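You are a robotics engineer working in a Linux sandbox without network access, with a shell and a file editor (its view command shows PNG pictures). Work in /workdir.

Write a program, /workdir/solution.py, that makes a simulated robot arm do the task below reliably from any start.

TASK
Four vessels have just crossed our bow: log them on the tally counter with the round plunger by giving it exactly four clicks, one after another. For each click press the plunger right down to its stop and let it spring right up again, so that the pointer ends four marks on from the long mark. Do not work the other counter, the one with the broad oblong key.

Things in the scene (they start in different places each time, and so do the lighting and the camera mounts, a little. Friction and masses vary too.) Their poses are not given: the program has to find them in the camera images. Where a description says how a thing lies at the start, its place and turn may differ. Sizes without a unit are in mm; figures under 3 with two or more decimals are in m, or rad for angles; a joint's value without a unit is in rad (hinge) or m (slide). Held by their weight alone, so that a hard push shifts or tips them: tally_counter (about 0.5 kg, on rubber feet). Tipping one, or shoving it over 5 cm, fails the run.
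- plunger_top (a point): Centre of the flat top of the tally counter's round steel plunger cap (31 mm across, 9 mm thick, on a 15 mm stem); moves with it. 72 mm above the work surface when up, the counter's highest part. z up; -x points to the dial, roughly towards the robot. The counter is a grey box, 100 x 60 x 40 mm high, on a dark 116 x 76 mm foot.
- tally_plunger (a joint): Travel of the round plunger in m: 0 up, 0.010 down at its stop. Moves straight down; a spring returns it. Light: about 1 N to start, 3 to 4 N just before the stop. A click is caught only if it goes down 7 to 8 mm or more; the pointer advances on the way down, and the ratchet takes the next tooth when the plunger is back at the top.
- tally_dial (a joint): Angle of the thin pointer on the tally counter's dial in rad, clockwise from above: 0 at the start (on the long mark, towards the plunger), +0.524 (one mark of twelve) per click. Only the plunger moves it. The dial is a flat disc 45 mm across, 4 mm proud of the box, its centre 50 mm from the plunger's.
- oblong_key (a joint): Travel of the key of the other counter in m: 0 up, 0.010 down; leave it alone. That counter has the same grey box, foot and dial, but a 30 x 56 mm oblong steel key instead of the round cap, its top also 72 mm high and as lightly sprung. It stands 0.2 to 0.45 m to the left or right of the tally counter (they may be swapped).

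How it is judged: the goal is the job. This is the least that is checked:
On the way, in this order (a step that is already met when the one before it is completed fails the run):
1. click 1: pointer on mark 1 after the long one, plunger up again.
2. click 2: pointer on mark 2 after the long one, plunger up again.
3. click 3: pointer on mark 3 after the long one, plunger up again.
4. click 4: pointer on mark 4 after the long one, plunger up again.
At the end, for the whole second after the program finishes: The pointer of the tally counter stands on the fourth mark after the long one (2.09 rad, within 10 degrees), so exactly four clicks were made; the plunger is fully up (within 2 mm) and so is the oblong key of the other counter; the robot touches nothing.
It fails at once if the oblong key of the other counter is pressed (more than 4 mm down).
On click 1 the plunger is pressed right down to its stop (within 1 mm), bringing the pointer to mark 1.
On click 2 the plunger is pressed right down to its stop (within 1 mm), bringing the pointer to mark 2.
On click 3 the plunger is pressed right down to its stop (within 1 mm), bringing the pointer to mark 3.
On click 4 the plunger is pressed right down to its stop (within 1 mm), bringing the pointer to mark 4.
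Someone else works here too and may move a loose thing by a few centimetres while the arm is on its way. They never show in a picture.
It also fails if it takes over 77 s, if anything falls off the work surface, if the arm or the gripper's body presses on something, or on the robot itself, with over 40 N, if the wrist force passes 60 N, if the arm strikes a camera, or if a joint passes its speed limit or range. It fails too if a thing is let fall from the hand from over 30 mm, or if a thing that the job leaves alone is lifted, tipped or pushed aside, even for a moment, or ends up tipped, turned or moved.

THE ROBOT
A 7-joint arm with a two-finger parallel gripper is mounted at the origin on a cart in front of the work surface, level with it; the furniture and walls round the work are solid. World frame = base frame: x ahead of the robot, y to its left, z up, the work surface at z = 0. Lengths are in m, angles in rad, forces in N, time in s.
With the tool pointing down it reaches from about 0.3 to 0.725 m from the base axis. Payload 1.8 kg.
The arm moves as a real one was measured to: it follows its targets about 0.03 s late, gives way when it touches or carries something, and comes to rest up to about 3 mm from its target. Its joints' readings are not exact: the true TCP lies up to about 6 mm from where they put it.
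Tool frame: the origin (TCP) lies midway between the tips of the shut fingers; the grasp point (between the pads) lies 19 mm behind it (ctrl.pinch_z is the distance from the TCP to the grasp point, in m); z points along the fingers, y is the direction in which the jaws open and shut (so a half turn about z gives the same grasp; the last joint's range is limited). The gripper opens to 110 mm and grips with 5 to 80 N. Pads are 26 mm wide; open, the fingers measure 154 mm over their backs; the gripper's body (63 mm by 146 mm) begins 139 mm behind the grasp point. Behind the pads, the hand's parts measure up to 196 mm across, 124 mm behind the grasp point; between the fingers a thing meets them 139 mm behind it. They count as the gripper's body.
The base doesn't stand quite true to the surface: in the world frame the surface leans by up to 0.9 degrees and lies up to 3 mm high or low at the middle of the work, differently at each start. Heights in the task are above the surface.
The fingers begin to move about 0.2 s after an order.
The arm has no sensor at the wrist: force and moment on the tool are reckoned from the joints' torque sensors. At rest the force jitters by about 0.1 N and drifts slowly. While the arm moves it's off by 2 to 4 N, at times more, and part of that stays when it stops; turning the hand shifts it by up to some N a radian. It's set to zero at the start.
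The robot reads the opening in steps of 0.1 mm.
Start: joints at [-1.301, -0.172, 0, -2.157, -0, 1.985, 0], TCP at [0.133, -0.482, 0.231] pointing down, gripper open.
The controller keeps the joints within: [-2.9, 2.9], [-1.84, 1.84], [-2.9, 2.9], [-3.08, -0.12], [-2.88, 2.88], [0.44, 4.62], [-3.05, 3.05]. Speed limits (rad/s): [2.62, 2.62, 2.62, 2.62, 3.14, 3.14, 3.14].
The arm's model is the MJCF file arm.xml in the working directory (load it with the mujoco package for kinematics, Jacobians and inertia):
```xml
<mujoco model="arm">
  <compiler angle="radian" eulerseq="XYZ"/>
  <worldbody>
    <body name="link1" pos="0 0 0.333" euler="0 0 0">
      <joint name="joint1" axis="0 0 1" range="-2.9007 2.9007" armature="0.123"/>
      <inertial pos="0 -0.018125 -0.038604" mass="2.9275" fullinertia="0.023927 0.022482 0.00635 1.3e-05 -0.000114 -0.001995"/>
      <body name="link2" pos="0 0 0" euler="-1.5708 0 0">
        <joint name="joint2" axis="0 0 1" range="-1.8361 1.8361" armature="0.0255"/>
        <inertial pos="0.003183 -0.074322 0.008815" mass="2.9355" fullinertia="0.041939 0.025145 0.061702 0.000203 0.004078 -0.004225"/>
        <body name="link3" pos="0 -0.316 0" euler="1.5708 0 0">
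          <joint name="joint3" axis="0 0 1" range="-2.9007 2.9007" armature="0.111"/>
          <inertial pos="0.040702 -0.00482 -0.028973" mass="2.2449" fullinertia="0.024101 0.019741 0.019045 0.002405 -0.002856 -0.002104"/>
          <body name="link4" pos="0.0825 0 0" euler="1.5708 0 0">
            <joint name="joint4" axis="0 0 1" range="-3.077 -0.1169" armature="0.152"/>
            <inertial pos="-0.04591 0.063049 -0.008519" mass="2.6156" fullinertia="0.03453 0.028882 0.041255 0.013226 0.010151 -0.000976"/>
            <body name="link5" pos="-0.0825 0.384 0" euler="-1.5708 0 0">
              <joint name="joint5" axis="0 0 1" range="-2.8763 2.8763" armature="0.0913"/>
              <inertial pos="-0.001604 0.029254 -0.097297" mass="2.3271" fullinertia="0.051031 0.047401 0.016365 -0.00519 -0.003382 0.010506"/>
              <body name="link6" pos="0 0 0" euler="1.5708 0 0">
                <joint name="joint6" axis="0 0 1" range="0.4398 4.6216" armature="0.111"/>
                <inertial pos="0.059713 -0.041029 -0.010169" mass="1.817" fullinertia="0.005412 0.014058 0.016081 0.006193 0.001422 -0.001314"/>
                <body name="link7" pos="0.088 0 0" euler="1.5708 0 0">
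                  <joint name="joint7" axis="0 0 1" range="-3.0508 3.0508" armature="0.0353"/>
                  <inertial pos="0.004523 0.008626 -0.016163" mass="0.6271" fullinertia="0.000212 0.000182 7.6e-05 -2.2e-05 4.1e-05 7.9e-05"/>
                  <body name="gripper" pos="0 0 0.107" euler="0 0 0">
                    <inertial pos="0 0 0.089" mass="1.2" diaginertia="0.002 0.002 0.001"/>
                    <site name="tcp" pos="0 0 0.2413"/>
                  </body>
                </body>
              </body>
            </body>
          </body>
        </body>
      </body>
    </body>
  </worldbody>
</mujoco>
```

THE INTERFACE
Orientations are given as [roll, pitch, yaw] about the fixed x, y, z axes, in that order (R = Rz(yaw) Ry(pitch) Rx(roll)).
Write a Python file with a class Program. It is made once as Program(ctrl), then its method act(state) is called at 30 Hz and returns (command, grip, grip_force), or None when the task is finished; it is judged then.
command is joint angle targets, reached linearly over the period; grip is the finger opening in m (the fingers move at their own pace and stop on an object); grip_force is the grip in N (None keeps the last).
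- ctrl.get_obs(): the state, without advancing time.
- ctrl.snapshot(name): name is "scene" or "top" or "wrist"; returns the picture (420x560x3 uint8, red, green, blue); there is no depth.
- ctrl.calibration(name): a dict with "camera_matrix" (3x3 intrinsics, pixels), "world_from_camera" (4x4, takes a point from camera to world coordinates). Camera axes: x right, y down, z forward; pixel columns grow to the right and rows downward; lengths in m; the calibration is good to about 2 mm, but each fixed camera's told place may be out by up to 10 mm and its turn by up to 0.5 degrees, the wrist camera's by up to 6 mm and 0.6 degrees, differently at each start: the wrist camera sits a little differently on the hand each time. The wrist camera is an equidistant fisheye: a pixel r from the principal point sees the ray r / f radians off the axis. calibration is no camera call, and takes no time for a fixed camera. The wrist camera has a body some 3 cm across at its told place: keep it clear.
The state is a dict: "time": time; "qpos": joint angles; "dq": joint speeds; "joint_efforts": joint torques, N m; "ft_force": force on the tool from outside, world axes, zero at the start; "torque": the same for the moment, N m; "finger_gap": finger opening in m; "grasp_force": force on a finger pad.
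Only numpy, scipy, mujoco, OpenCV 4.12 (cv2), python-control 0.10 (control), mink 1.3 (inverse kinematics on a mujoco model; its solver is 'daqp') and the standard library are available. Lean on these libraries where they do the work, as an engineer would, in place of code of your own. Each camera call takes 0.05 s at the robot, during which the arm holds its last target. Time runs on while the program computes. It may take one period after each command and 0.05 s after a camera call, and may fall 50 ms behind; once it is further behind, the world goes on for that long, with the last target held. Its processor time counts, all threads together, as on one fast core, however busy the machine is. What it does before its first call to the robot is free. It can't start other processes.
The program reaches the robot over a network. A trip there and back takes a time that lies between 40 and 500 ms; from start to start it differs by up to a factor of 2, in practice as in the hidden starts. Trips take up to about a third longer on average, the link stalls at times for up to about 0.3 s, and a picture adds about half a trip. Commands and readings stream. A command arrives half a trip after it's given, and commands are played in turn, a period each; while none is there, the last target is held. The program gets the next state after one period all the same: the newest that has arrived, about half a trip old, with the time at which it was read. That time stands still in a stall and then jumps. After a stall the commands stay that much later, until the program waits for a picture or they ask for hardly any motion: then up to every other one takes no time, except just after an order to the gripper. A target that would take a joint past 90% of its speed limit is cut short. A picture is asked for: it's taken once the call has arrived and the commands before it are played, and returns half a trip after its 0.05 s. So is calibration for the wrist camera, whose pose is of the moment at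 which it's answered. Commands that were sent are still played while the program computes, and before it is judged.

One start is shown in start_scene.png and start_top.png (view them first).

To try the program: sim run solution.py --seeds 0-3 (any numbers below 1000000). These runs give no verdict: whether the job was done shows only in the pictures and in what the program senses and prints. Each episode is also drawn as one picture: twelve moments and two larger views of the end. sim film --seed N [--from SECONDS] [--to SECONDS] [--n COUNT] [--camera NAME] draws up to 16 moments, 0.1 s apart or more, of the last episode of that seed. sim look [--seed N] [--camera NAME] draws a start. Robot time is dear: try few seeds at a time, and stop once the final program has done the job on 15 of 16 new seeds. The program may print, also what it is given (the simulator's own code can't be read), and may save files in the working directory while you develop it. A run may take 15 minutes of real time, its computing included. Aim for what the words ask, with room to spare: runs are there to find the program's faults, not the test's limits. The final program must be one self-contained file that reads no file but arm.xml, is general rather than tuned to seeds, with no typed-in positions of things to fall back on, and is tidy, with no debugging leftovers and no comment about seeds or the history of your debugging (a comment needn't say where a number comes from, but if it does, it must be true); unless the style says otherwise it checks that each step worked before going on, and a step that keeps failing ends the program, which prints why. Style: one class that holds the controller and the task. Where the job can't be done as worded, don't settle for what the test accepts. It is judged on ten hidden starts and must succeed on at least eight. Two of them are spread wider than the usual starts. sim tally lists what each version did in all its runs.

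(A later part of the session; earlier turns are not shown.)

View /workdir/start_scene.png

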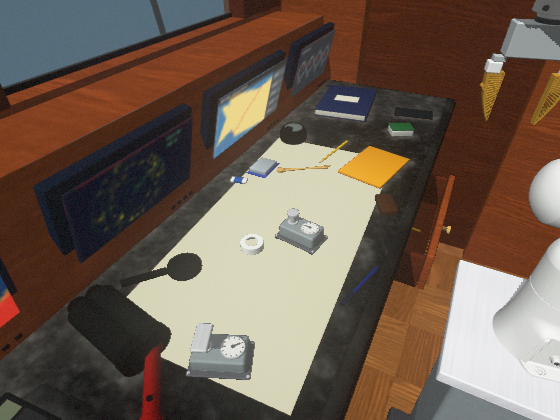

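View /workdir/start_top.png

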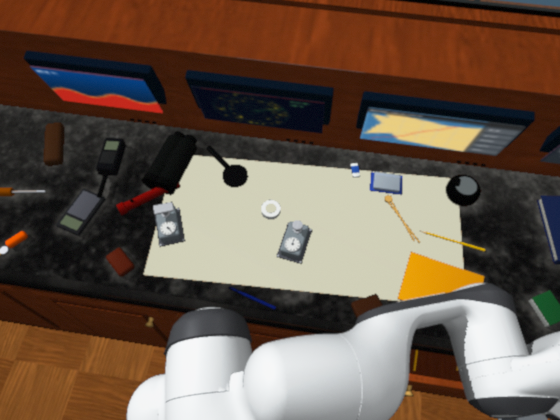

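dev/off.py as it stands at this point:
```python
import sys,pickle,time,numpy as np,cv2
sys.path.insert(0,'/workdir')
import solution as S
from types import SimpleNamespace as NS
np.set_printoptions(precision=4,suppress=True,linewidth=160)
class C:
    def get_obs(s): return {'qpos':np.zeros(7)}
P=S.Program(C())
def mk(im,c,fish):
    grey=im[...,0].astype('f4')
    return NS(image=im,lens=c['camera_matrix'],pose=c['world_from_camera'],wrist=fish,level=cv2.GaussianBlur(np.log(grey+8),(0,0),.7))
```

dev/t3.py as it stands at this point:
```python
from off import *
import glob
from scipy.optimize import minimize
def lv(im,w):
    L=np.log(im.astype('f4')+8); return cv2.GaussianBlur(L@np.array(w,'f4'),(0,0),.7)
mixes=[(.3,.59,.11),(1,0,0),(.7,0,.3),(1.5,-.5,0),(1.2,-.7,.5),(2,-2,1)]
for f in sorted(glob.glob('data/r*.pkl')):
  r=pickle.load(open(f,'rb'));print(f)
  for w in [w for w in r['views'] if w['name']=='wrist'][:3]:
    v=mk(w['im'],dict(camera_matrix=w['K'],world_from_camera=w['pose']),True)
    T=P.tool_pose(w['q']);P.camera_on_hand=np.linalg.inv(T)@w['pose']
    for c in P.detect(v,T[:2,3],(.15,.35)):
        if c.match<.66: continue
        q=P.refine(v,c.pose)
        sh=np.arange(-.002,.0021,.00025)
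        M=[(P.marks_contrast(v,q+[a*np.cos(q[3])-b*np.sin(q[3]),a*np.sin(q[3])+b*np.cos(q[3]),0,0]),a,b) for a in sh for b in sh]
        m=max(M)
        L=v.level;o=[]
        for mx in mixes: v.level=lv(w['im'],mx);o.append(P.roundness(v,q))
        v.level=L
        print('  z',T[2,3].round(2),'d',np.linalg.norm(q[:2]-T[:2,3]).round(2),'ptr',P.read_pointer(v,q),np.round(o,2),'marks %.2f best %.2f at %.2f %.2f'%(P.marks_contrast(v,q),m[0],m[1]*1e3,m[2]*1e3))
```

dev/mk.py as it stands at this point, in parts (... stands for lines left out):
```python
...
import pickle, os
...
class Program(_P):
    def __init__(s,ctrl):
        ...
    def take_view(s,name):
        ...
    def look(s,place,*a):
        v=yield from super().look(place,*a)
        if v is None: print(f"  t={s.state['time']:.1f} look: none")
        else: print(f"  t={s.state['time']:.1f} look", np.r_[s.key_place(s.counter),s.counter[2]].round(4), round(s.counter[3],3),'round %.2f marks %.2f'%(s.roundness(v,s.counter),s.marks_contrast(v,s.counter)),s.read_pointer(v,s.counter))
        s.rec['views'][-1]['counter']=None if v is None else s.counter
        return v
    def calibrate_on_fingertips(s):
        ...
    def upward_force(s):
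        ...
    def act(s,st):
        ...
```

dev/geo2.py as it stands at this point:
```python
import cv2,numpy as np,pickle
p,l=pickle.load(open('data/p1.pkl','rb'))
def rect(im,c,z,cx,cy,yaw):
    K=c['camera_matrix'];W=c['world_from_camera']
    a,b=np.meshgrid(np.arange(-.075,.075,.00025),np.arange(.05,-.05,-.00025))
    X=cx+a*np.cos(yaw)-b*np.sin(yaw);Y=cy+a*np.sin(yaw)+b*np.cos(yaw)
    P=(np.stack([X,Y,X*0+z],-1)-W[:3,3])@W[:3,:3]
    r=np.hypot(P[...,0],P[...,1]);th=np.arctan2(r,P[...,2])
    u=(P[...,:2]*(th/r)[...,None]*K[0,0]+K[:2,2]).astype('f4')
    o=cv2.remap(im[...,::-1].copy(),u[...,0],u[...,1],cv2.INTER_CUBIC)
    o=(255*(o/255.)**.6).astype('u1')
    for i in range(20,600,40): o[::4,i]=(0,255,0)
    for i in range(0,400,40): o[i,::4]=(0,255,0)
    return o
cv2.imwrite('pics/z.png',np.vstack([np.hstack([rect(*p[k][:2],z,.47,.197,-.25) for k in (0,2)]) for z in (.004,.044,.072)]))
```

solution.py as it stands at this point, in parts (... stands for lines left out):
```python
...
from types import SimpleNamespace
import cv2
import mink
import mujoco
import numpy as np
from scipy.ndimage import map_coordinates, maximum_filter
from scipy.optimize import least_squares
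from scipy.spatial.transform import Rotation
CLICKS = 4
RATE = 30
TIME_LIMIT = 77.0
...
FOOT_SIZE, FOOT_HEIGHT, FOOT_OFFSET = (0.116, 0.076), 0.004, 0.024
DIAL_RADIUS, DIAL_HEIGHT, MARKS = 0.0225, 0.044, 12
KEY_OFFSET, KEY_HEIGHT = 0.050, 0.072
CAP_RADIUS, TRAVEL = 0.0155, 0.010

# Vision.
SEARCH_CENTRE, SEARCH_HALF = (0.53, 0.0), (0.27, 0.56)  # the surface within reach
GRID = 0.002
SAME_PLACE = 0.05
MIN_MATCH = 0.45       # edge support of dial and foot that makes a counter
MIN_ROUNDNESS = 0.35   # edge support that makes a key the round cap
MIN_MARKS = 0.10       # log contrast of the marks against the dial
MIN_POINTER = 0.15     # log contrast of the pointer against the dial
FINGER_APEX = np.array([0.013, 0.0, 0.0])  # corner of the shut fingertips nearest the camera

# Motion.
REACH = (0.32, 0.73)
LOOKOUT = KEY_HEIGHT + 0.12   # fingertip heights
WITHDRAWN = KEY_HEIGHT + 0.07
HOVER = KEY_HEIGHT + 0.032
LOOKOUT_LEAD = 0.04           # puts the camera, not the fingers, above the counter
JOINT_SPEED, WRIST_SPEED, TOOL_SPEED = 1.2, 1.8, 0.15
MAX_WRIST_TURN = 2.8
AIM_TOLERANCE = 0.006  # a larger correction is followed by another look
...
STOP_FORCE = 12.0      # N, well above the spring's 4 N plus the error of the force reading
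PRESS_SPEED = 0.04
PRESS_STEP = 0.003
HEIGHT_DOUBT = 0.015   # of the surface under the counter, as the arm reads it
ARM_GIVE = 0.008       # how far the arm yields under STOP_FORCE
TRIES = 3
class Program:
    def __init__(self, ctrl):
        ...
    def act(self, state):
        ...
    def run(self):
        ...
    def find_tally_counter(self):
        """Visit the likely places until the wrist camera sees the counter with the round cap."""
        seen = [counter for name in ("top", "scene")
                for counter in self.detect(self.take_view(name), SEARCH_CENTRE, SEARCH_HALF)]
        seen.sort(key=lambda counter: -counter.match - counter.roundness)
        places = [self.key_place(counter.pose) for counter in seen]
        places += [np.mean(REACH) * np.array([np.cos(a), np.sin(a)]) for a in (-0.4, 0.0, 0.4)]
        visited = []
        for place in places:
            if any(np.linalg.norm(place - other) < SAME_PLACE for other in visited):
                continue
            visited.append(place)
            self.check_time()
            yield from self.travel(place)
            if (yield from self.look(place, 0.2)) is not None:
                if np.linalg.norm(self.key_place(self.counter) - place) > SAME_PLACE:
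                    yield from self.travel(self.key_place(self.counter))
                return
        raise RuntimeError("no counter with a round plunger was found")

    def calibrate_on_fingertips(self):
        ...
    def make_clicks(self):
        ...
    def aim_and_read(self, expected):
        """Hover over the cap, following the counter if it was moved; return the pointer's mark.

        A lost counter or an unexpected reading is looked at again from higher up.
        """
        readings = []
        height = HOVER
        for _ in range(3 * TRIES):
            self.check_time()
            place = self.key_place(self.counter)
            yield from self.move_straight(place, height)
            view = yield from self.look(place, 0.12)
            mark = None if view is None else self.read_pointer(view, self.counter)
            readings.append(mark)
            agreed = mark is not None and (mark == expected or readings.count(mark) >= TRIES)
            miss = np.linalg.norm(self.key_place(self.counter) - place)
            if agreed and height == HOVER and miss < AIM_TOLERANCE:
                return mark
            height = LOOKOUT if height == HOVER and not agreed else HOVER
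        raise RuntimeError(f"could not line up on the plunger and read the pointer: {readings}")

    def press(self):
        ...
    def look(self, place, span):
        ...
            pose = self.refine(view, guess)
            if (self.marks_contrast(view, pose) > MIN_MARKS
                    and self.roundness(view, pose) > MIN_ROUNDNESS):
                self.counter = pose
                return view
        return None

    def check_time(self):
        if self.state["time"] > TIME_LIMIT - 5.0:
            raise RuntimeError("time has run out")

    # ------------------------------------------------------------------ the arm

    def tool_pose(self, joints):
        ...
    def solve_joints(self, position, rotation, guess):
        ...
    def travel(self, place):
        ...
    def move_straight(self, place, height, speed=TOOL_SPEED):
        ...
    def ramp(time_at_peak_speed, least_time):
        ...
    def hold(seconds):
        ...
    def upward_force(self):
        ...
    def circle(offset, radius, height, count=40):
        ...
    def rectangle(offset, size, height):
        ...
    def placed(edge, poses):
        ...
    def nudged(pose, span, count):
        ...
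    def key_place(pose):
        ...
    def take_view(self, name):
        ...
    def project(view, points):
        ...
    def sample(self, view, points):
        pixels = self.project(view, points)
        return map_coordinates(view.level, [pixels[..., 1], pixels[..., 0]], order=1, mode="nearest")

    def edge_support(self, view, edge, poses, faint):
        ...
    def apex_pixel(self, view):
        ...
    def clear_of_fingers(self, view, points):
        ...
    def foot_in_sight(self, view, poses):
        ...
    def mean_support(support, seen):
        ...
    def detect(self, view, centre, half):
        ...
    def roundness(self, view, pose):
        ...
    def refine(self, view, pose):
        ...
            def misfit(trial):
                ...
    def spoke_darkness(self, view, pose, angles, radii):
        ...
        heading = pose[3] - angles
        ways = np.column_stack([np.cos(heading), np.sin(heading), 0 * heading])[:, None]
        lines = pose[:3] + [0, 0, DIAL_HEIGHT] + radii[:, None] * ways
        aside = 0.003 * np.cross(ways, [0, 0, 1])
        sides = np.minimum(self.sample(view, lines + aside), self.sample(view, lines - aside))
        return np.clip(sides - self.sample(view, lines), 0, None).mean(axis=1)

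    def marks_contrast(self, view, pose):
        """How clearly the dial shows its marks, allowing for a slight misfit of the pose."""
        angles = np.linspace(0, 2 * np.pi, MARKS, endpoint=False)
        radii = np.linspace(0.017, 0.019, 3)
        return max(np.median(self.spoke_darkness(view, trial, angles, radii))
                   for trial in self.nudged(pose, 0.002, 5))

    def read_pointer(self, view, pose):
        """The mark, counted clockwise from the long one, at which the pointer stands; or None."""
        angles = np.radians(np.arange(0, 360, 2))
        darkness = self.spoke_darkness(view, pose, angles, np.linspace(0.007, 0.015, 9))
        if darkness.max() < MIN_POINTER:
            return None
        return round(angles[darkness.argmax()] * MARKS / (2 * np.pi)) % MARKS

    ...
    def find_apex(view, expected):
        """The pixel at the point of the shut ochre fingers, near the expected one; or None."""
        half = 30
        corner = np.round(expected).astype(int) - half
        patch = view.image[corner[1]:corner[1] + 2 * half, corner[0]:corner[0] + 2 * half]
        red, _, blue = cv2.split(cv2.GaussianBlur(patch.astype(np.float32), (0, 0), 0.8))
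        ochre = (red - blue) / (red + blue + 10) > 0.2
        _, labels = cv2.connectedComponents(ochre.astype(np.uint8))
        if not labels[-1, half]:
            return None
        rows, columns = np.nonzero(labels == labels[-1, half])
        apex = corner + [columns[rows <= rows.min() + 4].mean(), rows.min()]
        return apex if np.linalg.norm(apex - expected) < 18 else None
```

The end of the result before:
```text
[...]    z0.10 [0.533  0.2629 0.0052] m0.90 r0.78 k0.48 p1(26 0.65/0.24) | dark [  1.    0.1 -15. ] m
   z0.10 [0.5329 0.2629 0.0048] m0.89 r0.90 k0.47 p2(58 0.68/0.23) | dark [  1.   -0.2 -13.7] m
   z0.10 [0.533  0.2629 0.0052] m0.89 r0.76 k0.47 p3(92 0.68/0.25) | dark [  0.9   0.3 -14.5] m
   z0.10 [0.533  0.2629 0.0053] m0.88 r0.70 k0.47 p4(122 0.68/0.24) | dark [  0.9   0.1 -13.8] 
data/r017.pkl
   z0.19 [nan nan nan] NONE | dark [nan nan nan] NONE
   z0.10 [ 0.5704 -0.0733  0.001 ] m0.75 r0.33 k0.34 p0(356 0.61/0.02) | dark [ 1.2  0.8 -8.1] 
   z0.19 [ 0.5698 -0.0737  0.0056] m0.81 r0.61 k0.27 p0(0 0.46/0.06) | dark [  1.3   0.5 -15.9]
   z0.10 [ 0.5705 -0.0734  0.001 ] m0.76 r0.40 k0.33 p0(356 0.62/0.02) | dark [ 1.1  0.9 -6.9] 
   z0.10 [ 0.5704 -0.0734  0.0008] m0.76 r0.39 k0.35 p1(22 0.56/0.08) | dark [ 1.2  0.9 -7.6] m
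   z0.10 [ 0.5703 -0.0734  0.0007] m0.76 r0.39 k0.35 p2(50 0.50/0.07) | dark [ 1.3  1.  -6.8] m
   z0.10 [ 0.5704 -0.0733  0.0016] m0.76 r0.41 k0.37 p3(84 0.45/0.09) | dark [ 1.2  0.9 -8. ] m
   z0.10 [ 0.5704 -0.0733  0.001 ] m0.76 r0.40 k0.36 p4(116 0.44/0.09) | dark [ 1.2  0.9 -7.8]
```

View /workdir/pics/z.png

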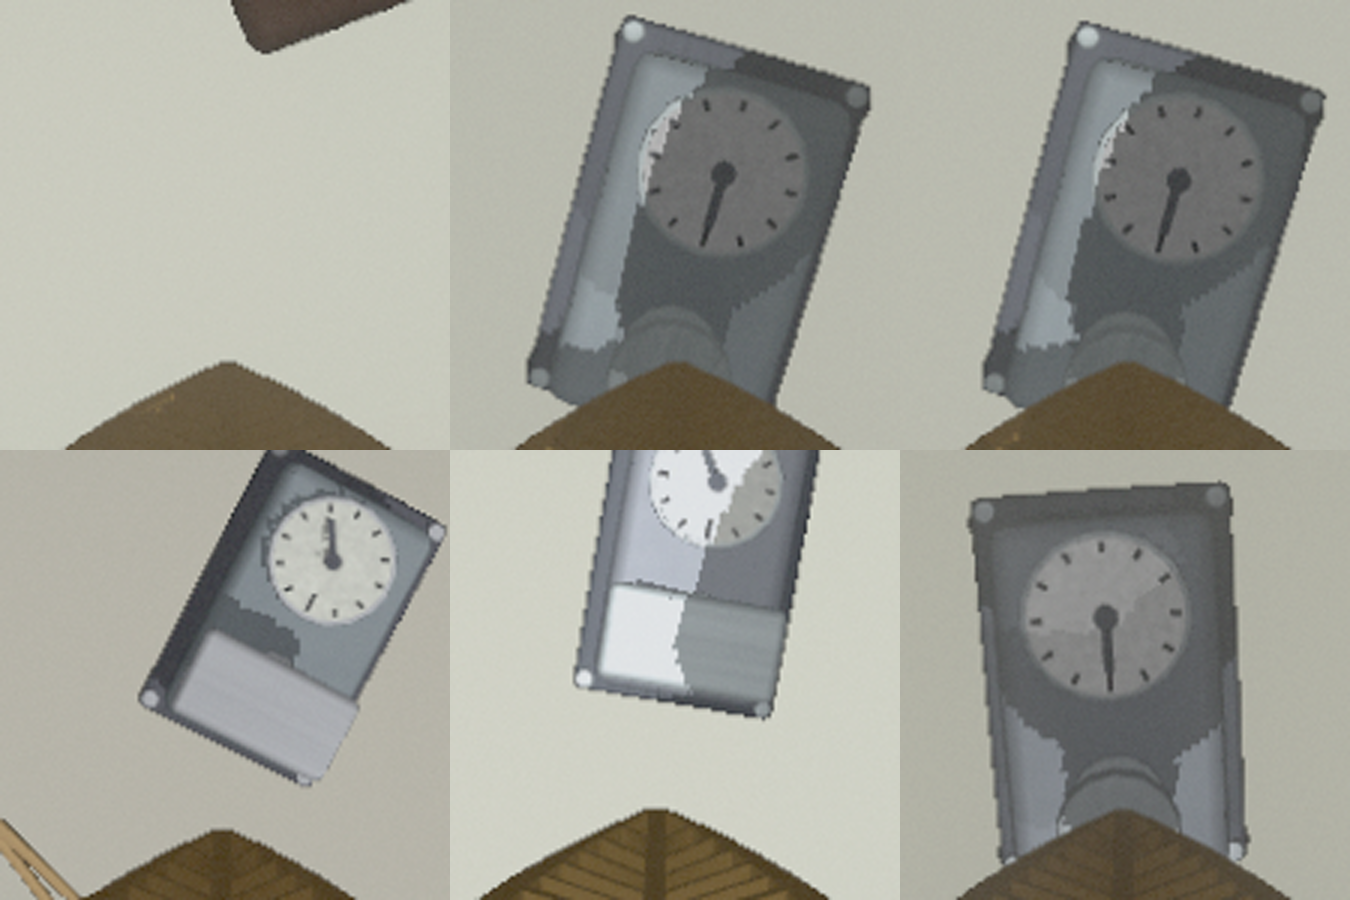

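```bash
cd /workdir; python - <<'E'
s=open('solution.py').read()
def rep(a,b):
    global s
    assert s.count(a)==1,a
    s=s.replace(a,b)
a=s.index('    def look('); b=s.index('    def check_time')
s=s[:a]+'''    def look(self, place):
        """Update the tally counter's pose from a wrist picture; return the view, or None.

        The counter is first known by its round cap. Later the fingers hide much of the cap, and
        it is known by being near where it was.
        """
        yield from self.hold(0.3)
        view = self.take_view("wrist")
        guesses = [counter.pose for counter in self.detect(view, place, WRIST_SEARCH_HALF)]
        if self.counter is not None:
            guesses = [pose for pose in guesses + [self.counter]
                       if np.linalg.norm(pose[:2] - self.counter[:2]) < MAX_SHIFT]
        for guess in guesses:
            pose, marks = self.centre_on_marks(view, self.refine(view, guess))
            if marks > MIN_MARKS and (self.counter is not None
                                      or self.roundness(view, pose) > MIN_ROUNDNESS):
                self.counter = pose
                return view
        return None

'''+s[b:]
rep("self.look(place, 0.2)","self.look(place)")
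rep("self.look(place, 0.12)","self.look(place)")
rep("GRID = 0.002\nSAME_PLACE = 0.05\n","WRIST_SEARCH_HALF = (0.18, 0.18)\nGRID = 0.002\nSAME_PLACE = 0.05\nMAX_SHIFT = 0.10       # between two looks; half the least distance to the other counter\n")
a=s.index('    def marks_contrast('); b=s.index('    def read_pointer')
s=s[:a]+'''    def centre_on_marks(self, view, pose):
        """The nearby pose that fits the dial's marks best, and how clearly they show there."""
        angles = np.linspace(0, 2 * np.pi, MARKS, endpoint=False)
        radii = np.linspace(0.0165, 0.0195, 4)
        trials = self.nudged(pose, 0.002, 9)
        darkness = np.array([self.spoke_darkness(view, trial, angles, radii) for trial in trials])
        best = darkness.mean(axis=1).argmax()
        return trials[best], np.median(darkness[best])

'''+s[b:]
rep('''        ochre = (red - blue) / (red + blue + 10) > 0.2
        _, labels = cv2.connectedComponents(ochre.astype(np.uint8))
''','''        warmth = (red - blue) / (red + blue + 10)
        finger_warmth = np.median(warmth[-5:, half - 5:half + 5])
        ochre = warmth > max(0.6 * finger_warmth, 0.1)
        _, labels = cv2.connectedComponents(ochre.astype(np.uint8))
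''')
open('solution.py','w').write(s)
E
sed -i 's/s.marks_contrast(v,s.counter)/s.centre_on_marks(v,s.counter)[1]/' dev/mk.py
cat > dev/t6.py <<'E'
from off import *
import glob
err=[];mk_=[];rd=[]
for f in sorted(glob.glob('data/r*.pkl')):
  r=pickle.load(open(f,'rb'));o=[];ap=[]
  for w in r['views'][2:]:
    T=P.tool_pose(w['q']);P.camera_on_hand=np.linalg.inv(T)@w['pose']
    v=mk(w['im'],dict(camera_matrix=w['K'],world_from_camera=w['pose']),True)
    if T[2,3]<.15: ap.append(P.find_apex(v,P.apex_pixel(v)))
    for c in P.detect(v,T[:2,3],(.18,.18)):
        q,m=P.centre_on_marks(v,P.refine(v,c.pose))
        if m<S.MIN_MARKS: mk_.append(m);continue
        d=P.spoke_darkness(v,q,np.radians(np.arange(0,360,2)),np.linspace(.007,.015,9));k=2*d.argmax()
        err.append((k+15)%30-15);o.append('%d(%.2f%s)'%(k,m,' r%.2f'%P.roundness(v,q) if T[2,3]>.15 else ''))
  print(f[-7:-4],' '.join(o),'| apex',sum(a is None for a in ap),np.ptp([a for a in ap if a is not None],axis=0) if ap else '')
print(np.percentile(err,[0,5,50,95,100]),'clutter marks',np.max(mk_))
E
python dev/t6.py
```

```text
002 0(0.31 r0.80) 0(0.47) 0(0.48) 26(0.49) 56(0.49) 86(0.52) 118(0.50) | apex 0 [0.1988 0.    ]
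003 0(0.30 r0.91) 150(0.26 r0.18) 356(0.20 r0.63) 150(0.21 r-0.03) 150(0.25 r0.04) | apex 0 
004 358(0.26 r0.85) 0(0.41) 0(0.42) 26(0.40) 56(0.40) 88(0.40) 120(0.43) | apex 0 [0. 0.]
005 0(0.30 r0.46) 0(0.45) 0(0.44) 0(0.42) 28(0.43) 58(0.41) 88(0.43) 116(0.39) | apex 0 [0.2812 1.    ]
006 2(0.33 r0.86) 2(0.53) 2(0.50) 28(0.50) 58(0.47) 88(0.47) 116(0.49) | apex 0 [0.279 0.   ]
007 0(0.33 r0.74) 0(0.47) 0(0.46) 28(0.51) 56(0.47) 86(0.48) 116(0.46) | apex 0 [0.1557 0.    ]
008 0(0.27 r0.71) 0(0.35) 0(0.34) 0(0.37) 30(0.36) 58(0.35) 90(0.37) 120(0.36) | apex 0 [0.5486 0.    ]
009 0(0.28 r0.82) 0(0.43) 0(0.43) 0(0.44) 26(0.43) 56(0.44) 88(0.44) 116(0.46) | apex 0 [0.2718 1.    ]
010 150(0.35 r0.09) 0(0.28 r0.65) 358(0.38) 358(0.40) 358(0.27 r0.76) 0(0.40) 0(0.28 r0.74) 0(0.40) 358(0.28 r0.74) 0(0.42) 0(0.29 r0.74) 0(0.40) | apex 0 [0.2313 0.    ]
011 0(0.27 r0.88) 0(0.53) 0(0.49) 0(0.51) 28(0.49) 58(0.48) 88(0.48) 118(0.50) | apex 0 [0.4242 1.    ]
012 0(0.25 r0.69) 0(0.35) 0(0.35) 28(0.35) 58(0.35) 88(0.34) 118(0.34) | apex 0 [0.3483 0.    ]
013 0(0.30 r0.68) 358(0.40) 358(0.38) 26(0.39) 56(0.42) 90(0.38) 118(0.41) | apex 0 [0.197 0.   ]
014 2(0.29 r0.95) 0(0.44) 0(0.45) 28(0.43) 58(0.43) 88(0.43) 118(0.45) | apex 0 [0.0732 0.    ]
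015 146(0.33 r0.04) 0(0.31 r0.89) 2(0.51) 2(0.51) 2(0.48) 30(0.44) 30(0.48) 30(0.29 r0.92) 30(0.47) 30(0.30 r0.93) 30(0.48) 60(0.47) 88(0.42) 118(0.47) | apex 0 [0.7257 1.    ]
016 152(0.31 r0.04) 0(0.26 r0.76) 0(0.50) 0(0.48) 0(0.46) 28(0.45) 26(0.49) 28(0.34 r0.68) 28(0.49) 58(0.45) 88(0.48) 120(0.48) | apex 0 [1.0333 1.    ]
017 0(0.25 r0.59) 0(0.32) 0(0.31) 0(0.25 r0.63) 0(0.31) 28(0.34) 56(0.33) 88(0.33) 118(0.33) | apex 0 [0.2222 1.    ]
[-4. -4.  0.  2.  2.] clutter marks 0.016964018
```

```bash
cd /workdir; sed -n 1,290p solution.py; awk 'length>100' solution.py
```

```text
"""Give the tally counter with the round plunger exactly four clicks.

The fixed cameras find the counters and the wrist camera picks out the one with the round cap.
The shut fingertips press the cap until the force shows its stop and then lift clear. After every
press a wrist picture reads the pointer and aims the next press.

A counter's pose is (x, y, z, yaw): the point of the surface under the centre of its dial, and the
direction from the dial to the key.
"""
from types import SimpleNamespace

import cv2
import mink
import mujoco
import numpy as np
from scipy.ndimage import map_coordinates, maximum_filter
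from scipy.optimize import least_squares
from scipy.spatial.transform import Rotation

CLICKS = 4
RATE = 30
TIME_LIMIT = 77.0

# The counters (m).
FOOT_SIZE, FOOT_HEIGHT, FOOT_OFFSET = (0.116, 0.076), 0.004, 0.024
DIAL_RADIUS, DIAL_HEIGHT, MARKS = 0.0225, 0.044, 12
KEY_OFFSET, KEY_HEIGHT = 0.050, 0.072
CAP_RADIUS, TRAVEL = 0.0155, 0.010

# Vision.
SEARCH_CENTRE, SEARCH_HALF = (0.53, 0.0), (0.27, 0.56)  # the surface within reach
WRIST_SEARCH_HALF = (0.18, 0.18)
GRID = 0.002
SAME_PLACE = 0.05
MAX_SHIFT = 0.10       # between two looks; half the least distance to the other counter
MIN_MATCH = 0.45       # edge support of dial and foot that makes a counter
MIN_ROUNDNESS = 0.35   # edge support that makes a key the round cap
MIN_MARKS = 0.10       # log contrast of the marks against the dial
MIN_POINTER = 0.15     # log contrast of the pointer against the dial
FINGER_APEX = np.array([0.013, 0.0, 0.0])  # corner of the shut fingertips nearest the camera

# Motion.
REACH = (0.32, 0.73)
LOOKOUT = KEY_HEIGHT + 0.12   # fingertip heights
WITHDRAWN = KEY_HEIGHT + 0.07
HOVER = KEY_HEIGHT + 0.032
LOOKOUT_LEAD = 0.04           # puts the camera, not the fingers, above the counter
JOINT_SPEED, WRIST_SPEED, TOOL_SPEED = 1.2, 1.8, 0.15
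MAX_WRIST_TURN = 2.8
AIM_TOLERANCE = 0.006  # a larger correction is followed by another look

# Pressing.
STOP_FORCE = 12.0      # N, well above the spring's 4 N plus the error of the force reading
PRESS_SPEED = 0.04
PRESS_STEP = 0.003
HEIGHT_DOUBT = 0.015   # of the surface under the counter, as the arm reads it
ARM_GIVE = 0.008       # how far the arm yields under STOP_FORCE
TRIES = 3


class Program:
    def __init__(self, ctrl):
        self.ctrl = ctrl
        model = mujoco.MjModel.from_xml_path("arm.xml")
        self.arm = mink.Configuration(model)
        self.tool_task = mink.FrameTask("tcp", "site", position_cost=1.0, orientation_cost=1.0)
        self.elbow_task = mink.PostureTask(model, cost=[0, 0, 0.1, 0, 0, 0, 0])
        self.elbow_task.set_target(np.zeros(model.nq))

        self.dial_edge = self.circle(0.0, DIAL_RADIUS, DIAL_HEIGHT)
        self.foot_edge = self.rectangle(FOOT_OFFSET, FOOT_SIZE, FOOT_HEIGHT)
        points, normals = self.circle(KEY_OFFSET, CAP_RADIUS, KEY_HEIGHT)
        flanks = np.abs(normals[:, 1]) > 0.55
        self.cap_flanks = points[flanks], normals[flanks]

        self.state = ctrl.get_obs()
        self.target = np.array(self.state["qpos"])
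        self.wrist_lens = None
        self.camera_on_hand = None
        self.counter = None
        self.press_height = None
        self.steps = self.run()

    def act(self, state):
        self.state = state
        try:
            next(self.steps)
        except StopIteration:
            return None
        return self.target.copy(), 0.0, 40.0

    # ------------------------------------------------------------------ the task

    def run(self):
        """The whole job, as a generator that yields once per control period."""
        try:
            yield from self.find_tally_counter()
            yield from self.calibrate_on_fingertips()
            yield from self.make_clicks()
            print(f"Done: the pointer stands on mark {CLICKS}.")
        except RuntimeError as reason:
            print(f"Stopped: {reason}.")
        yield from self.move_straight(self.tool_pose(self.target)[:2, 3], WITHDRAWN)
        yield from self.hold(0.3)

    def find_tally_counter(self):
        """Visit the likely places until the wrist camera sees the counter with the round cap."""
        seen = [counter for name in ("top", "scene")
                for counter in self.detect(self.take_view(name), SEARCH_CENTRE, SEARCH_HALF)]
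        seen.sort(key=lambda counter: -counter.match - counter.roundness)
        places = [self.key_place(counter.pose) for counter in seen]
        places += [np.mean(REACH) * np.array([np.cos(a), np.sin(a)]) for a in (-0.4, 0.0, 0.4)]
        visited = []
        for place in places:
            if any(np.linalg.norm(place - other) < SAME_PLACE for other in visited):
                continue
            visited.append(place)
            self.check_time()
            yield from self.travel(place)
            if (yield from self.look(place)) is not None:
                if np.linalg.norm(self.key_place(self.counter) - place) > SAME_PLACE:
                    yield from self.travel(self.key_place(self.counter))
                return
        raise RuntimeError("no counter with a round plunger was found")

    def calibrate_on_fingertips(self):
        """Shift the wrist camera's told place so that it sees the fingertips where they are."""
        yield from self.move_straight(self.key_place(self.counter), HOVER)
        yield from self.hold(0.3)
        view = self.take_view("wrist")
        expected = self.apex_pixel(view)
        found = self.find_apex(view, expected)
        if found is None:
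            print("The fingertips were not made out; using the wrist camera's told place.")
            return
        distance = np.linalg.norm(FINGER_APEX - self.camera_on_hand[:3, 3])
        shift = (expected - found) * distance / view.lens[0, 0]
        self.camera_on_hand[:3, 3] += self.camera_on_hand[:3, :2] @ shift

    def make_clicks(self):
        mark = yield from self.aim_and_read(0)
        if mark != 0:
            raise RuntimeError(f"the pointer starts on mark {mark}, not on the long mark")
        for click in range(1, CLICKS + 1):
            for _ in range(TRIES):
                self.check_time()
                force = yield from self.press()
                mark = yield from self.aim_and_read(click)
                if mark != click - 1:
                    break
                self.press_height = None
                print(f"Click {click}: the pointer did not move.")
            if mark != click:
                raise RuntimeError(f"the pointer is on mark {mark} after trying click {click}")
            if force < STOP_FORCE:
                raise RuntimeError(f"click {click} was caught but the plunger's stop was not felt")
            print(f"Click {click}: {force:.0f} N at the stop, pointer on mark {mark}.")

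    def aim_and_read(self, expected):
        """Hover over the cap, following the counter if it was moved; return the pointer's mark.

        A lost counter or an unexpected reading is looked at again from higher up.
        """
        readings = []
        height = HOVER
        for _ in range(3 * TRIES):
            self.check_time()
            place = self.key_place(self.counter)
            yield from self.move_straight(place, height)
            view = yield from self.look(place)
            mark = None if view is None else self.read_pointer(view, self.counter)
            readings.append(mark)
            agreed = mark is not None and (mark == expected or readings.count(mark) >= TRIES)
            miss = np.linalg.norm(self.key_place(self.counter) - place)
            if agreed and height == HOVER and miss < AIM_TOLERANCE:
                return mark
            height = LOOKOUT if height == HOVER and not agreed else HOVER
        raise RuntimeError(f"could not line up on the plunger and read the pointer: {readings}")

    def press(self):
        """Push the plunger to its stop and lift clear; return the force at the deepest point.

        The last millimetres go in steps, each awaited, so the link's delay cannot add force.
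        """
        lag = self.tool_pose(self.target) - self.tool_pose(self.state["qpos"])
        place = self.key_place(self.counter) + lag[:2, 3]
        yield from self.move_straight(place, KEY_HEIGHT + HEIGHT_DOUBT, PRESS_SPEED)
        unloaded = yield from self.upward_force()

        height = KEY_HEIGHT - TRAVEL if self.press_height is None else self.press_height
        while True:
            yield from self.move_straight(place, height, PRESS_SPEED)
            force = (yield from self.upward_force()) - unloaded
            if force >= STOP_FORCE or height < KEY_HEIGHT - TRAVEL - HEIGHT_DOUBT - ARM_GIVE:
                break
            height -= PRESS_STEP
        self.press_height = height
        yield from self.move_straight(place, HOVER, 2 * PRESS_SPEED)
        return force

    def look(self, place):
        """Update the tally counter's pose from a wrist picture; return the view, or None.

        The counter is first known by its round cap. Later the fingers hide much of the cap, and
        it is known by being near where it was.
        """
        yield from self.hold(0.3)
        view = self.take_view("wrist")
        guesses = [counter.pose for counter in self.detect(view, place, WRIST_SEARCH_HALF)]
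        if self.counter is not None:
            guesses = [pose for pose in guesses + [self.counter]
                       if np.linalg.norm(pose[:2] - self.counter[:2]) < MAX_SHIFT]
        for guess in guesses:
            pose, marks = self.centre_on_marks(view, self.refine(view, guess))
            if marks > MIN_MARKS and (self.counter is not None
                                      or self.roundness(view, pose) > MIN_ROUNDNESS):
                self.counter = pose
                return view
        return None

    def check_time(self):
        if self.state["time"] > TIME_LIMIT - 5.0:
            raise RuntimeError("time has run out")

    # ------------------------------------------------------------------ the arm

    def tool_pose(self, joints):
        self.arm.update(np.asarray(joints))
        return self.arm.get_transform_frame_to_world("tcp", "site").as_matrix()

    def solve_joints(self, position, rotation, guess):
        goal = mink.SE3.from_rotation_and_translation(mink.SO3.from_matrix(rotation), position)
        self.tool_task.set_target(goal)
        self.arm.update(guess)
        for _ in range(50):
            step = mink.solve_ik(self.arm, [self.tool_task, self.elbow_task], 1.0, "daqp", 1e-3)
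            self.arm.integrate_inplace(step, 1.0)
            if np.abs(step).max() < 1e-4:
                break
        if np.linalg.norm(self.tool_task.compute_error(self.arm)) > 0.001:
            raise RuntimeError(f"the arm cannot reach {np.round(position, 3)}")
        return self.arm.q

    def travel(self, place):
        """Swing to a lookout just beyond a place, with the wrist camera on the robot's side.

        From that side the fingers hide neither the key nor the dial.
        """
        bearing = np.arctan2(place[1], place[0])
        radius = np.clip(np.linalg.norm(place) + LOOKOUT_LEAD, *REACH)
        turned = abs(self.target[6]) > np.pi / 2
        side = np.sign(self.target[6] if turned and abs(bearing) < 0.2 else -bearing) or 1.0
        guess = self.target.copy()
        guess[0] = bearing
        guess[6] = np.clip(bearing + side * np.pi, -MAX_WRIST_TURN, MAX_WRIST_TURN)
        rotation = Rotation.from_euler("xyz", [np.pi, 0, bearing - guess[6]]).as_matrix()
        position = np.array([radius * np.cos(bearing), radius * np.sin(bearing), LOOKOUT])
        goal = self.solve_joints(position, rotation, guess)
        speeds = np.array([JOINT_SPEED] * 6 + [WRIST_SPEED])
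        start = self.target.copy()
        for share in self.ramp(np.max(np.abs(goal - start) / speeds), 0.8):
            self.target = start + share * (goal - start)
            yield

    def move_straight(self, place, height, speed=TOOL_SPEED):
        """Move the fingertips along a line, keeping the hand's orientation."""
        start = self.tool_pose(self.target)
        way = np.append(place, height) - start[:3, 3]
        if np.linalg.norm(way) < 2e-4:
            return
        for share in self.ramp(np.linalg.norm(way) / speed, 0.2):
            self.target = self.solve_joints(start[:3, 3] + share * way, start[:3, :3], self.target)
            yield

    @staticmethod
    def ramp(time_at_peak_speed, least_time):
        """Minimum-jerk progress from 0 to 1, one value per period."""
        periods = int(np.ceil(max(1.875 * time_at_peak_speed, least_time) * RATE))
        u = np.arange(1, periods + 1) / periods
        return u ** 3 * (10 - 15 * u + 6 * u ** 2)

    @staticmethod
    def hold(seconds):
        for _ in range(round(seconds * RATE)):
            yield

    def upward_force(self):
        """The vertical force on the tool once every command given so far has been played."""
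        yield from self.hold(0.15)
        self.ctrl.calibration("wrist")  # a round trip that queues behind the commands
        return map_coordinates(view.level, [pixels[..., 1], pixels[..., 0]], order=1, mode="nearest")
```

```bash
cd /workdir; python - <<'E'
s=open('solution.py').read()
def rep(a,b):
    global s
    assert s.count(a)==1,a
    s=s.replace(a,b)
rep('''        pixels = self.project(view, points)
        return map_coordinates(view.level, [pixels[..., 1], pixels[..., 0]], order=1, mode="nearest")
''','''        columns, rows = np.moveaxis(self.project(view, points), -1, 0)
        return map_coordinates(view.level, [rows, columns], order=1, mode="nearest")
''')
rep('''        yield from self.move_straight(self.key_place(self.counter), HOVER)
        yield from self.hold(0.3)
''','''        yield from self.move_straight(self.key_place(self.counter), HOVER)
        yield from self.hold(0.3)
        if self.state["finger_gap"] > SHUT_GAP:
            raise RuntimeError("the fingers did not shut")
''')
rep("return self.target.copy(), 0.0, 40.0","return self.target.copy(), 0.0, GRIP_FORCE")
rep("# Pressing.\n","# Pressing.\nGRIP_FORCE, SHUT_GAP = 40.0, 0.003\n")
open('solution.py','w').write(s)
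E
sim run solution.py --seeds 100-107
```

```text
seed 100: ran (32.77 s, 0.96 s of it while the program computed)
  peaks (forces smoothed over 0.04 s; joint_speed as a share of its limit): {'wrist_N': 13.52, 'joint_speed': 0.75}
  printed:
    Click 1: 13 N at the stop, pointer on mark 1.
    Click 2: 13 N at the stop, pointer on mark 2.
    Click 3: 13 N at the stop, pointer on mark 3.
    Click 4: 15 N at the stop, pointer on mark 4.
    Done: the pointer stands on mark 4.
seed 101: ran (37.64 s, 1.03 s of it while the program computed)
  peaks (forces smoothed over 0.04 s; joint_speed as a share of its limit): {'wrist_N': 19.34, 'joint_speed': 0.57}
  printed:
    Click 1: 14 N at the stop, pointer on mark 1.
    Click 2: 17 N at the stop, pointer on mark 2.
    Click 3: 17 N at the stop, pointer on mark 3.
    Click 4: 19 N at the stop, pointer on mark 4.
    Done: the pointer stands on mark 4.
seed 102: ran (32.75 s, 0.99 s of it while the program computed)
  peaks (forces smoothed over 0.04 s; joint_speed as a share of its limit): {'wrist_N': 16.52, 'joint_speed': 0.56}
  printed:
    Click 1: 16 N at the stop, pointer on mark 1.
    Click 2: 16 N at the stop, pointer on mark 2.
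    Click 3: 15 N at the stop, pointer on mark 3.
    Click 4: 15 N at the stop, pointer on mark 4.
    Done: the pointer stands on mark 4.
seed 103: ran (37.18 s, 0.98 s of it while the program computed)
  peaks (forces smoothed over 0.04 s; joint_speed as a share of its limit): {'wrist_N': 17.13, 'joint_speed': 0.56}
  printed:
    Click 1: 15 N at the stop, pointer on mark 1.
    Click 2: 15 N at the stop, pointer on mark 2.
    Click 3: 16 N at the stop, pointer on mark 3.
    Click 4: 16 N at the stop, pointer on mark 4.
    Done: the pointer stands on mark 4.
seed 104: ran (34.92 s, 0.97 s of it while the program computed)
  peaks (forces smoothed over 0.04 s; joint_speed as a share of its limit): {'wrist_N': 17.91, 'joint_speed': 0.64}
  printed:
    Click 1: 17 N at the stop, pointer on mark 1.
    Click 2: 17 N at the stop, pointer on mark 2.
    Click 3: 17 N at the stop, pointer on mark 3.
    Click 4: 17 N at the stop, pointer on mark 4.
    Done: the pointer stands on mark 4.
seed 105: ran (33.86 s, 0.92 s of it while the program computed)
  peaks (forces smoothed over 0.04 s; joint_speed as a share of its limit): {'wrist_N': 14.98, 'joint_speed': 0.57}
  printed:
    Click 1: 14 N at the stop, pointer on mark 1.
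    Click 2: 14 N at the stop, pointer on mark 2.
    Click 3: 14 N at the stop, pointer on mark 3.
    Click 4: 14 N at the stop, pointer on mark 4.
    Done: the pointer stands on mark 4.
seed 106: ran (32.83 s, 0.88 s of it while the program computed)
  peaks (forces smoothed over 0.04 s; joint_speed as a share of its limit): {'wrist_N': 14.04, 'joint_speed': 0.56}
  printed:
    Click 1: 14 N at the stop, pointer on mark 1.
    Click 2: 13 N at the stop, pointer on mark 2.
    Click 3: 13 N at the stop, pointer on mark 3.
    Click 4: 14 N at the stop, pointer on mark 4.
    Done: the pointer stands on mark 4.
seed 107: ran (33.57 s, 0.97 s of it while the program computed)
  peaks (forces smoothed over 0.04 s; joint_speed as a share of its limit): {'wrist_N': 15.02, 'joint_speed': 0.71}
  printed:
    Click 1: 15 N at the stop, pointer on mark 1.
    Click 2: 14 N at the stop, pointer on mark 2.
    Click 3: 13 N at the stop, pointer on mark 3.
    Click 4: 13 N at the stop, pointer on mark 4.
    Done: the pointer stands on mark 4.
seed 100 drawn, picture: /workdir/pics/film_26_100.png
seed 101 drawn, picture: /workdir/pics/film_26_101.png
seed 102 drawn, picture: /workdir/pics/film_26_102.png
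seed 103 drawn, picture: /workdir/pics/film_26_103.png
seed 104 drawn, picture: /workdir/pics/film_26_104.png
seed 105 drawn, picture: /workdir/pics/film_26_105.png
seed 106 drawn, picture: /workdir/pics/film_26_106.png
seed 107 drawn, picture: /workdir/pics/film_26_107.png
8 run
```

```bash
cd /workdir; cat > dev/ends.py <<'E'
import cv2,numpy as np,sys
o=[]
for f in sys.argv[1:]:
    im=cv2.imread(f)[675:,:600]; c=cv2.resize(im[120:290,215:385],None,fx=2,fy=2,interpolation=cv2.INTER_CUBIC)
    c=(255*(c/255.)**.7).astype('u1');cv2.putText(c,f.split('_')[-1][:-4],(4,20),0,.7,(0,0,255),2);o.append(c)
cv2.imwrite('pics/z.png',np.vstack([np.hstack(o[i:i+4]) for i in range(0,len(o),4)]))
E
python dev/ends.py pics/film_26_10?.png; sed -i 's/JOINT_SPEED, WRIST_SPEED, TOOL_SPEED = 1.2, 1.8, 0.15/JOINT_SPEED, WRIST_SPEED, TOOL_SPEED = 1.0, 1.3, 0.15/' solution.py
```

View /workdir/pics/z.png

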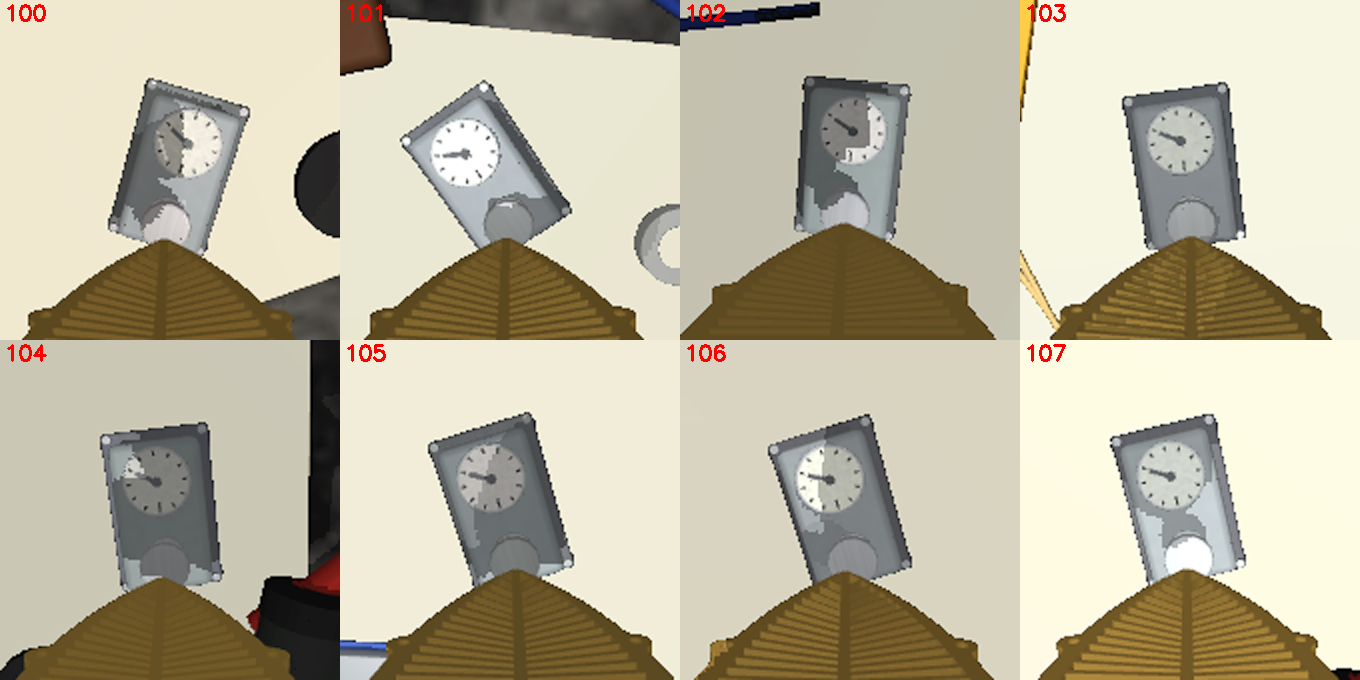

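```bash
cd /workdir; sim run solution.py --seeds 200-207 > dev/a.txt; grep -v -E 'drawn|printed:' dev/a.txt | sed 's/(forces.*limit)//; s/ at the stop, pointer on//' | tr '\n' ' ' | sed 's/seed /\nseed /g; s/  */ /g'
```

```text

seed 200: ran (37.33 s, 1.01 s of it while the program computed) peaks : {'wrist_N': 18.41, 'joint_speed': 0.41} Click 1: 14 N mark 1. Click 2: 13 N mark 2. Click 3: 17 N mark 3. Click 4: 18 N mark 4. Done: the pointer stands on mark 4. 
seed 201: ran (36.95 s, 1.06 s of it while the program computed) peaks : {'wrist_N': 14.02, 'joint_speed': 0.44} Click 1: 14 N mark 1. Click 2: 12 N mark 2. Click 3: 14 N mark 3. Click 4: 13 N mark 4. Done: the pointer stands on mark 4. 
seed 202: ran (38.21 s, 0.99 s of it while the program computed) peaks : {'wrist_N': 12.52, 'joint_speed': 0.41} Click 1: 13 N mark 1. Click 2: 12 N mark 2. Click 3: 13 N mark 3. Click 4: 13 N mark 4. Done: the pointer stands on mark 4. 
seed 203: ran (34.38 s, 1.02 s of it while the program computed) peaks : {'wrist_N': 14.1, 'joint_speed': 0.61} Click 1: 15 N mark 1. Click 2: 12 N mark 2. Click 3: 13 N mark 3. Click 4: 14 N mark 4. Done: the pointer stands on mark 4. 
seed 204: ran (33.27 s, 0.99 s of it while the program computed) peaks : {'wrist_N': 17.18, 'joint_speed': 0.4} Click 1: 17 N mark 1. Click 2: 17 N mark 2. Click 3: 16 N mark 3. Click 4: 17 N mark 4. Done: the pointer stands on mark 4. 
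seed 205: ran (34.48 s, 1.05 s of it while the program computed) peaks : {'wrist_N': 18.01, 'joint_speed': 0.4} Click 1: 12 N mark 1. Click 2: 17 N mark 2. Click 3: 16 N mark 3. Click 4: 17 N mark 4. Done: the pointer stands on mark 4. 
seed 206: ran (35.19 s, 1.05 s of it while the program computed) peaks : {'wrist_N': 17.85, 'joint_speed': 0.5} Click 1: 13 N mark 1. Click 2: 14 N mark 2. Click 3: 17 N mark 3. Click 4: 18 N mark 4. Done: the pointer stands on mark 4. 
seed 207: ran (37.66 s, 1.18 s of it while the program computed) peaks : {'wrist_N': 17.98, 'joint_speed': 0.4} Click 1: 16 N mark 1. Click 2: 16 N mark 2. Click 3: 17 N mark 3. Click 4: 17 N mark 4. Done: the pointer stands on mark 4. 8 run
```

```bash
cd /workdir; sim run solution.py --seeds 208-215 > dev/b.txt; grep -v -E 'drawn|printed:' dev/b.txt | sed 's/(forces.*limit)//; s/ at the stop, pointer on//' | tr '\n' ' ' | sed 's/seed /\nseed /g; s/  */ /g'; echo; python dev/ends.py $(cat dev/a.txt dev/b.txt | grep -o 'pics/film.*png'); sim tally
```

View /workdir/pics/z.png

```text

seed 208: ran (35.39 s, 1.02 s of it while the program computed) peaks : {'wrist_N': 16.05, 'joint_speed': 0.41} Click 1: 16 N mark 1. Click 2: 15 N mark 2. Click 3: 15 N mark 3. Click 4: 14 N mark 4. Done: the pointer stands on mark 4. 
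seed 209: ran (35.94 s, 1.02 s of it while the program computed) peaks : {'wrist_N': 13.03, 'joint_speed': 0.4} Click 1: 13 N mark 1. Click 2: 12 N mark 2. Click 3: 14 N mark 3. Click 4: 13 N mark 4. Done: the pointer stands on mark 4. 
seed 210: ran (35.97 s, 1.05 s of it while the program computed) peaks : {'wrist_N': 18.84, 'joint_speed': 0.41} Click 1: 14 N mark 1. Click 2: 12 N mark 2. Click 3: 18 N mark 3. Click 4: 18 N mark 4. Done: the pointer stands on mark 4. 
seed 211: ran (33.82 s, 0.99 s of it while the program computed) peaks : {'wrist_N': 17.5, 'joint_speed': 0.4} Click 1: 15 N mark 1. Click 2: 16 N mark 2. Click 3: 16 N mark 3. Click 4: 15 N mark 4. Done: the pointer stands on mark 4. 
seed 212: ran (33.89 s, 1.19 s of it while the program computed) peaks : {'wrist_N': 16.95, 'joint_speed': 0.41} Click 1: 16 N mark 1. Click 2: 16 N mark 2. Click 3: 15 N mark 3. Click 4: 16 N mark 4. Done: the pointer stands on mark 4. 
seed 213: ran (33.37 s, 1.0 s of it while the program computed) peaks : {'wrist_N': 14.32, 'joint_speed': 0.4} Click 1: 13 N mark 1. Click 2: 14 N mark 2. Click 3: 14 N mark 3. Click 4: 14 N mark 4. Done: the pointer stands on mark 4. 
seed 214: ran (32.64 s, 1.03 s of it while the program computed) peaks : {'wrist_N': 17.81, 'joint_speed': 0.42} Click 1: 15 N mark 1. Click 2: 17 N mark 2. Click 3: 16 N mark 3. Click 4: 18 N mark 4. Done: the pointer stands on mark 4. 
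seed 215: ran (34.77 s, 1.07 s of it while the program computed) peaks : {'wrist_N': 15.36, 'joint_speed': 0.4} Click 1: 16 N mark 1. Click 2: 13 N mark 2. Click 3: 14 N mark 3. Click 4: 14 N mark 4. Done: the pointer stands on mark 4. 8 run 
version 1, dev/probe0.py: 1 runs, on seeds 0; peak wrist force 0 N, highest fall 0 mm, largest shift of a thing to be left alone 0 mm
version 2, dev/probe1.py: 1 runs, on seeds 0; peak wrist force 2 N, highest fall 0 mm, largest shift of a thing to be left alone 0 mm
version 3, dev/rec.py: 1 runs, on seeds 0; peak wrist force 14 N, highest fall 0 mm, largest shift of a thing to be left alone 0 mm
version 4, dev/rec.py: 4 runs, on seeds 1-4; peak wrist force 18 N, highest fall 0 mm, largest shift of a thing to be left alone 0 mm
version 5, dev/rec.py: 4 runs, on seeds 1,5-7; peak wrist force 17 N, highest fall 0 mm, largest shift of a thing to be left alone 0 mm
version 6, dev/rec.py: 4 runs, on seeds 7-10; peak wrist force 20 N, highest fall 0 mm, largest shift of a thing to be left alone 0 mm
version 7, dev/faultA.py: 2 runs, on seeds 11-12; peak wrist force 17 N, highest fall 0 mm, largest shift of a thing to be left alone 0 mm
version 8, dev/faultB.py: 1 runs, on seeds 13; peak wrist force 16 N, highest fall 0 mm, largest shift of a thing to be left alone 0 mm
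version 9, solution.py: 8 runs, on seeds 100-107; peak wrist force 19 N, highest fall 0 mm, largest shift of a thing to be left alone 0 mm
version 10, solution.py as it stands: 16 runs, on seeds 200-215; peak wrist force 19 N, highest fall 0 mm, largest shift of a thing to be left alone 0 mm
```

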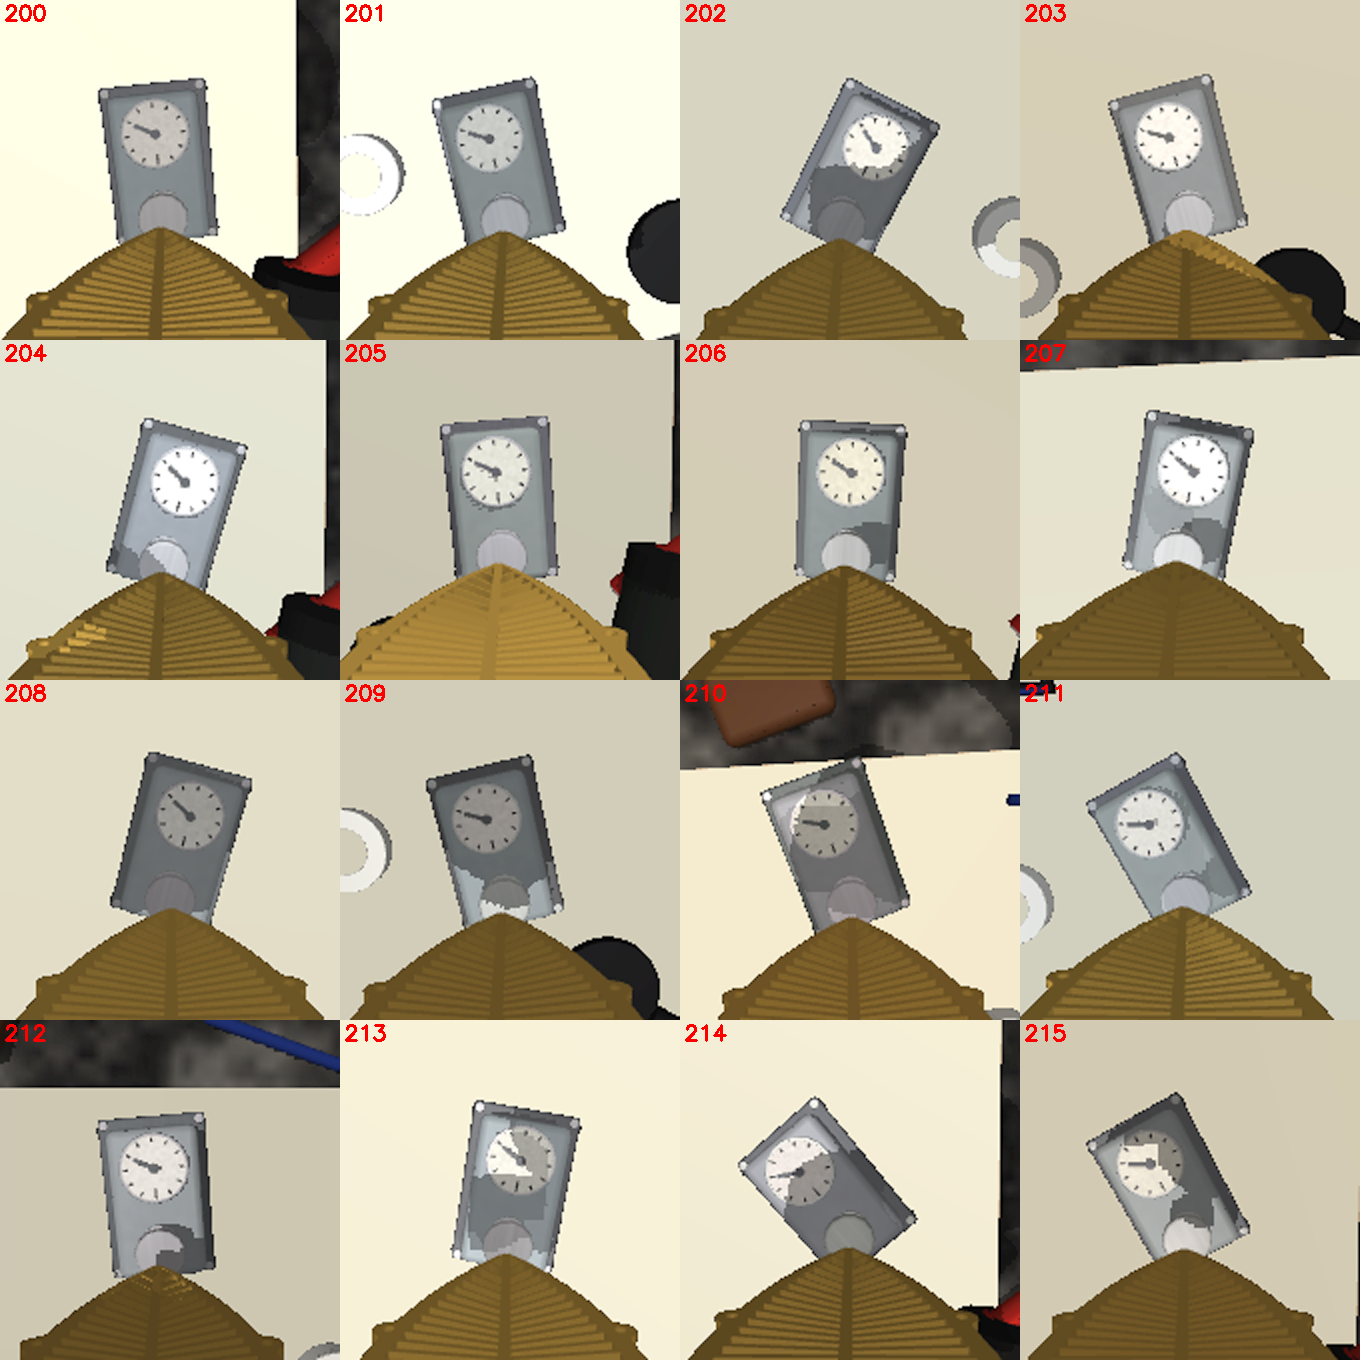

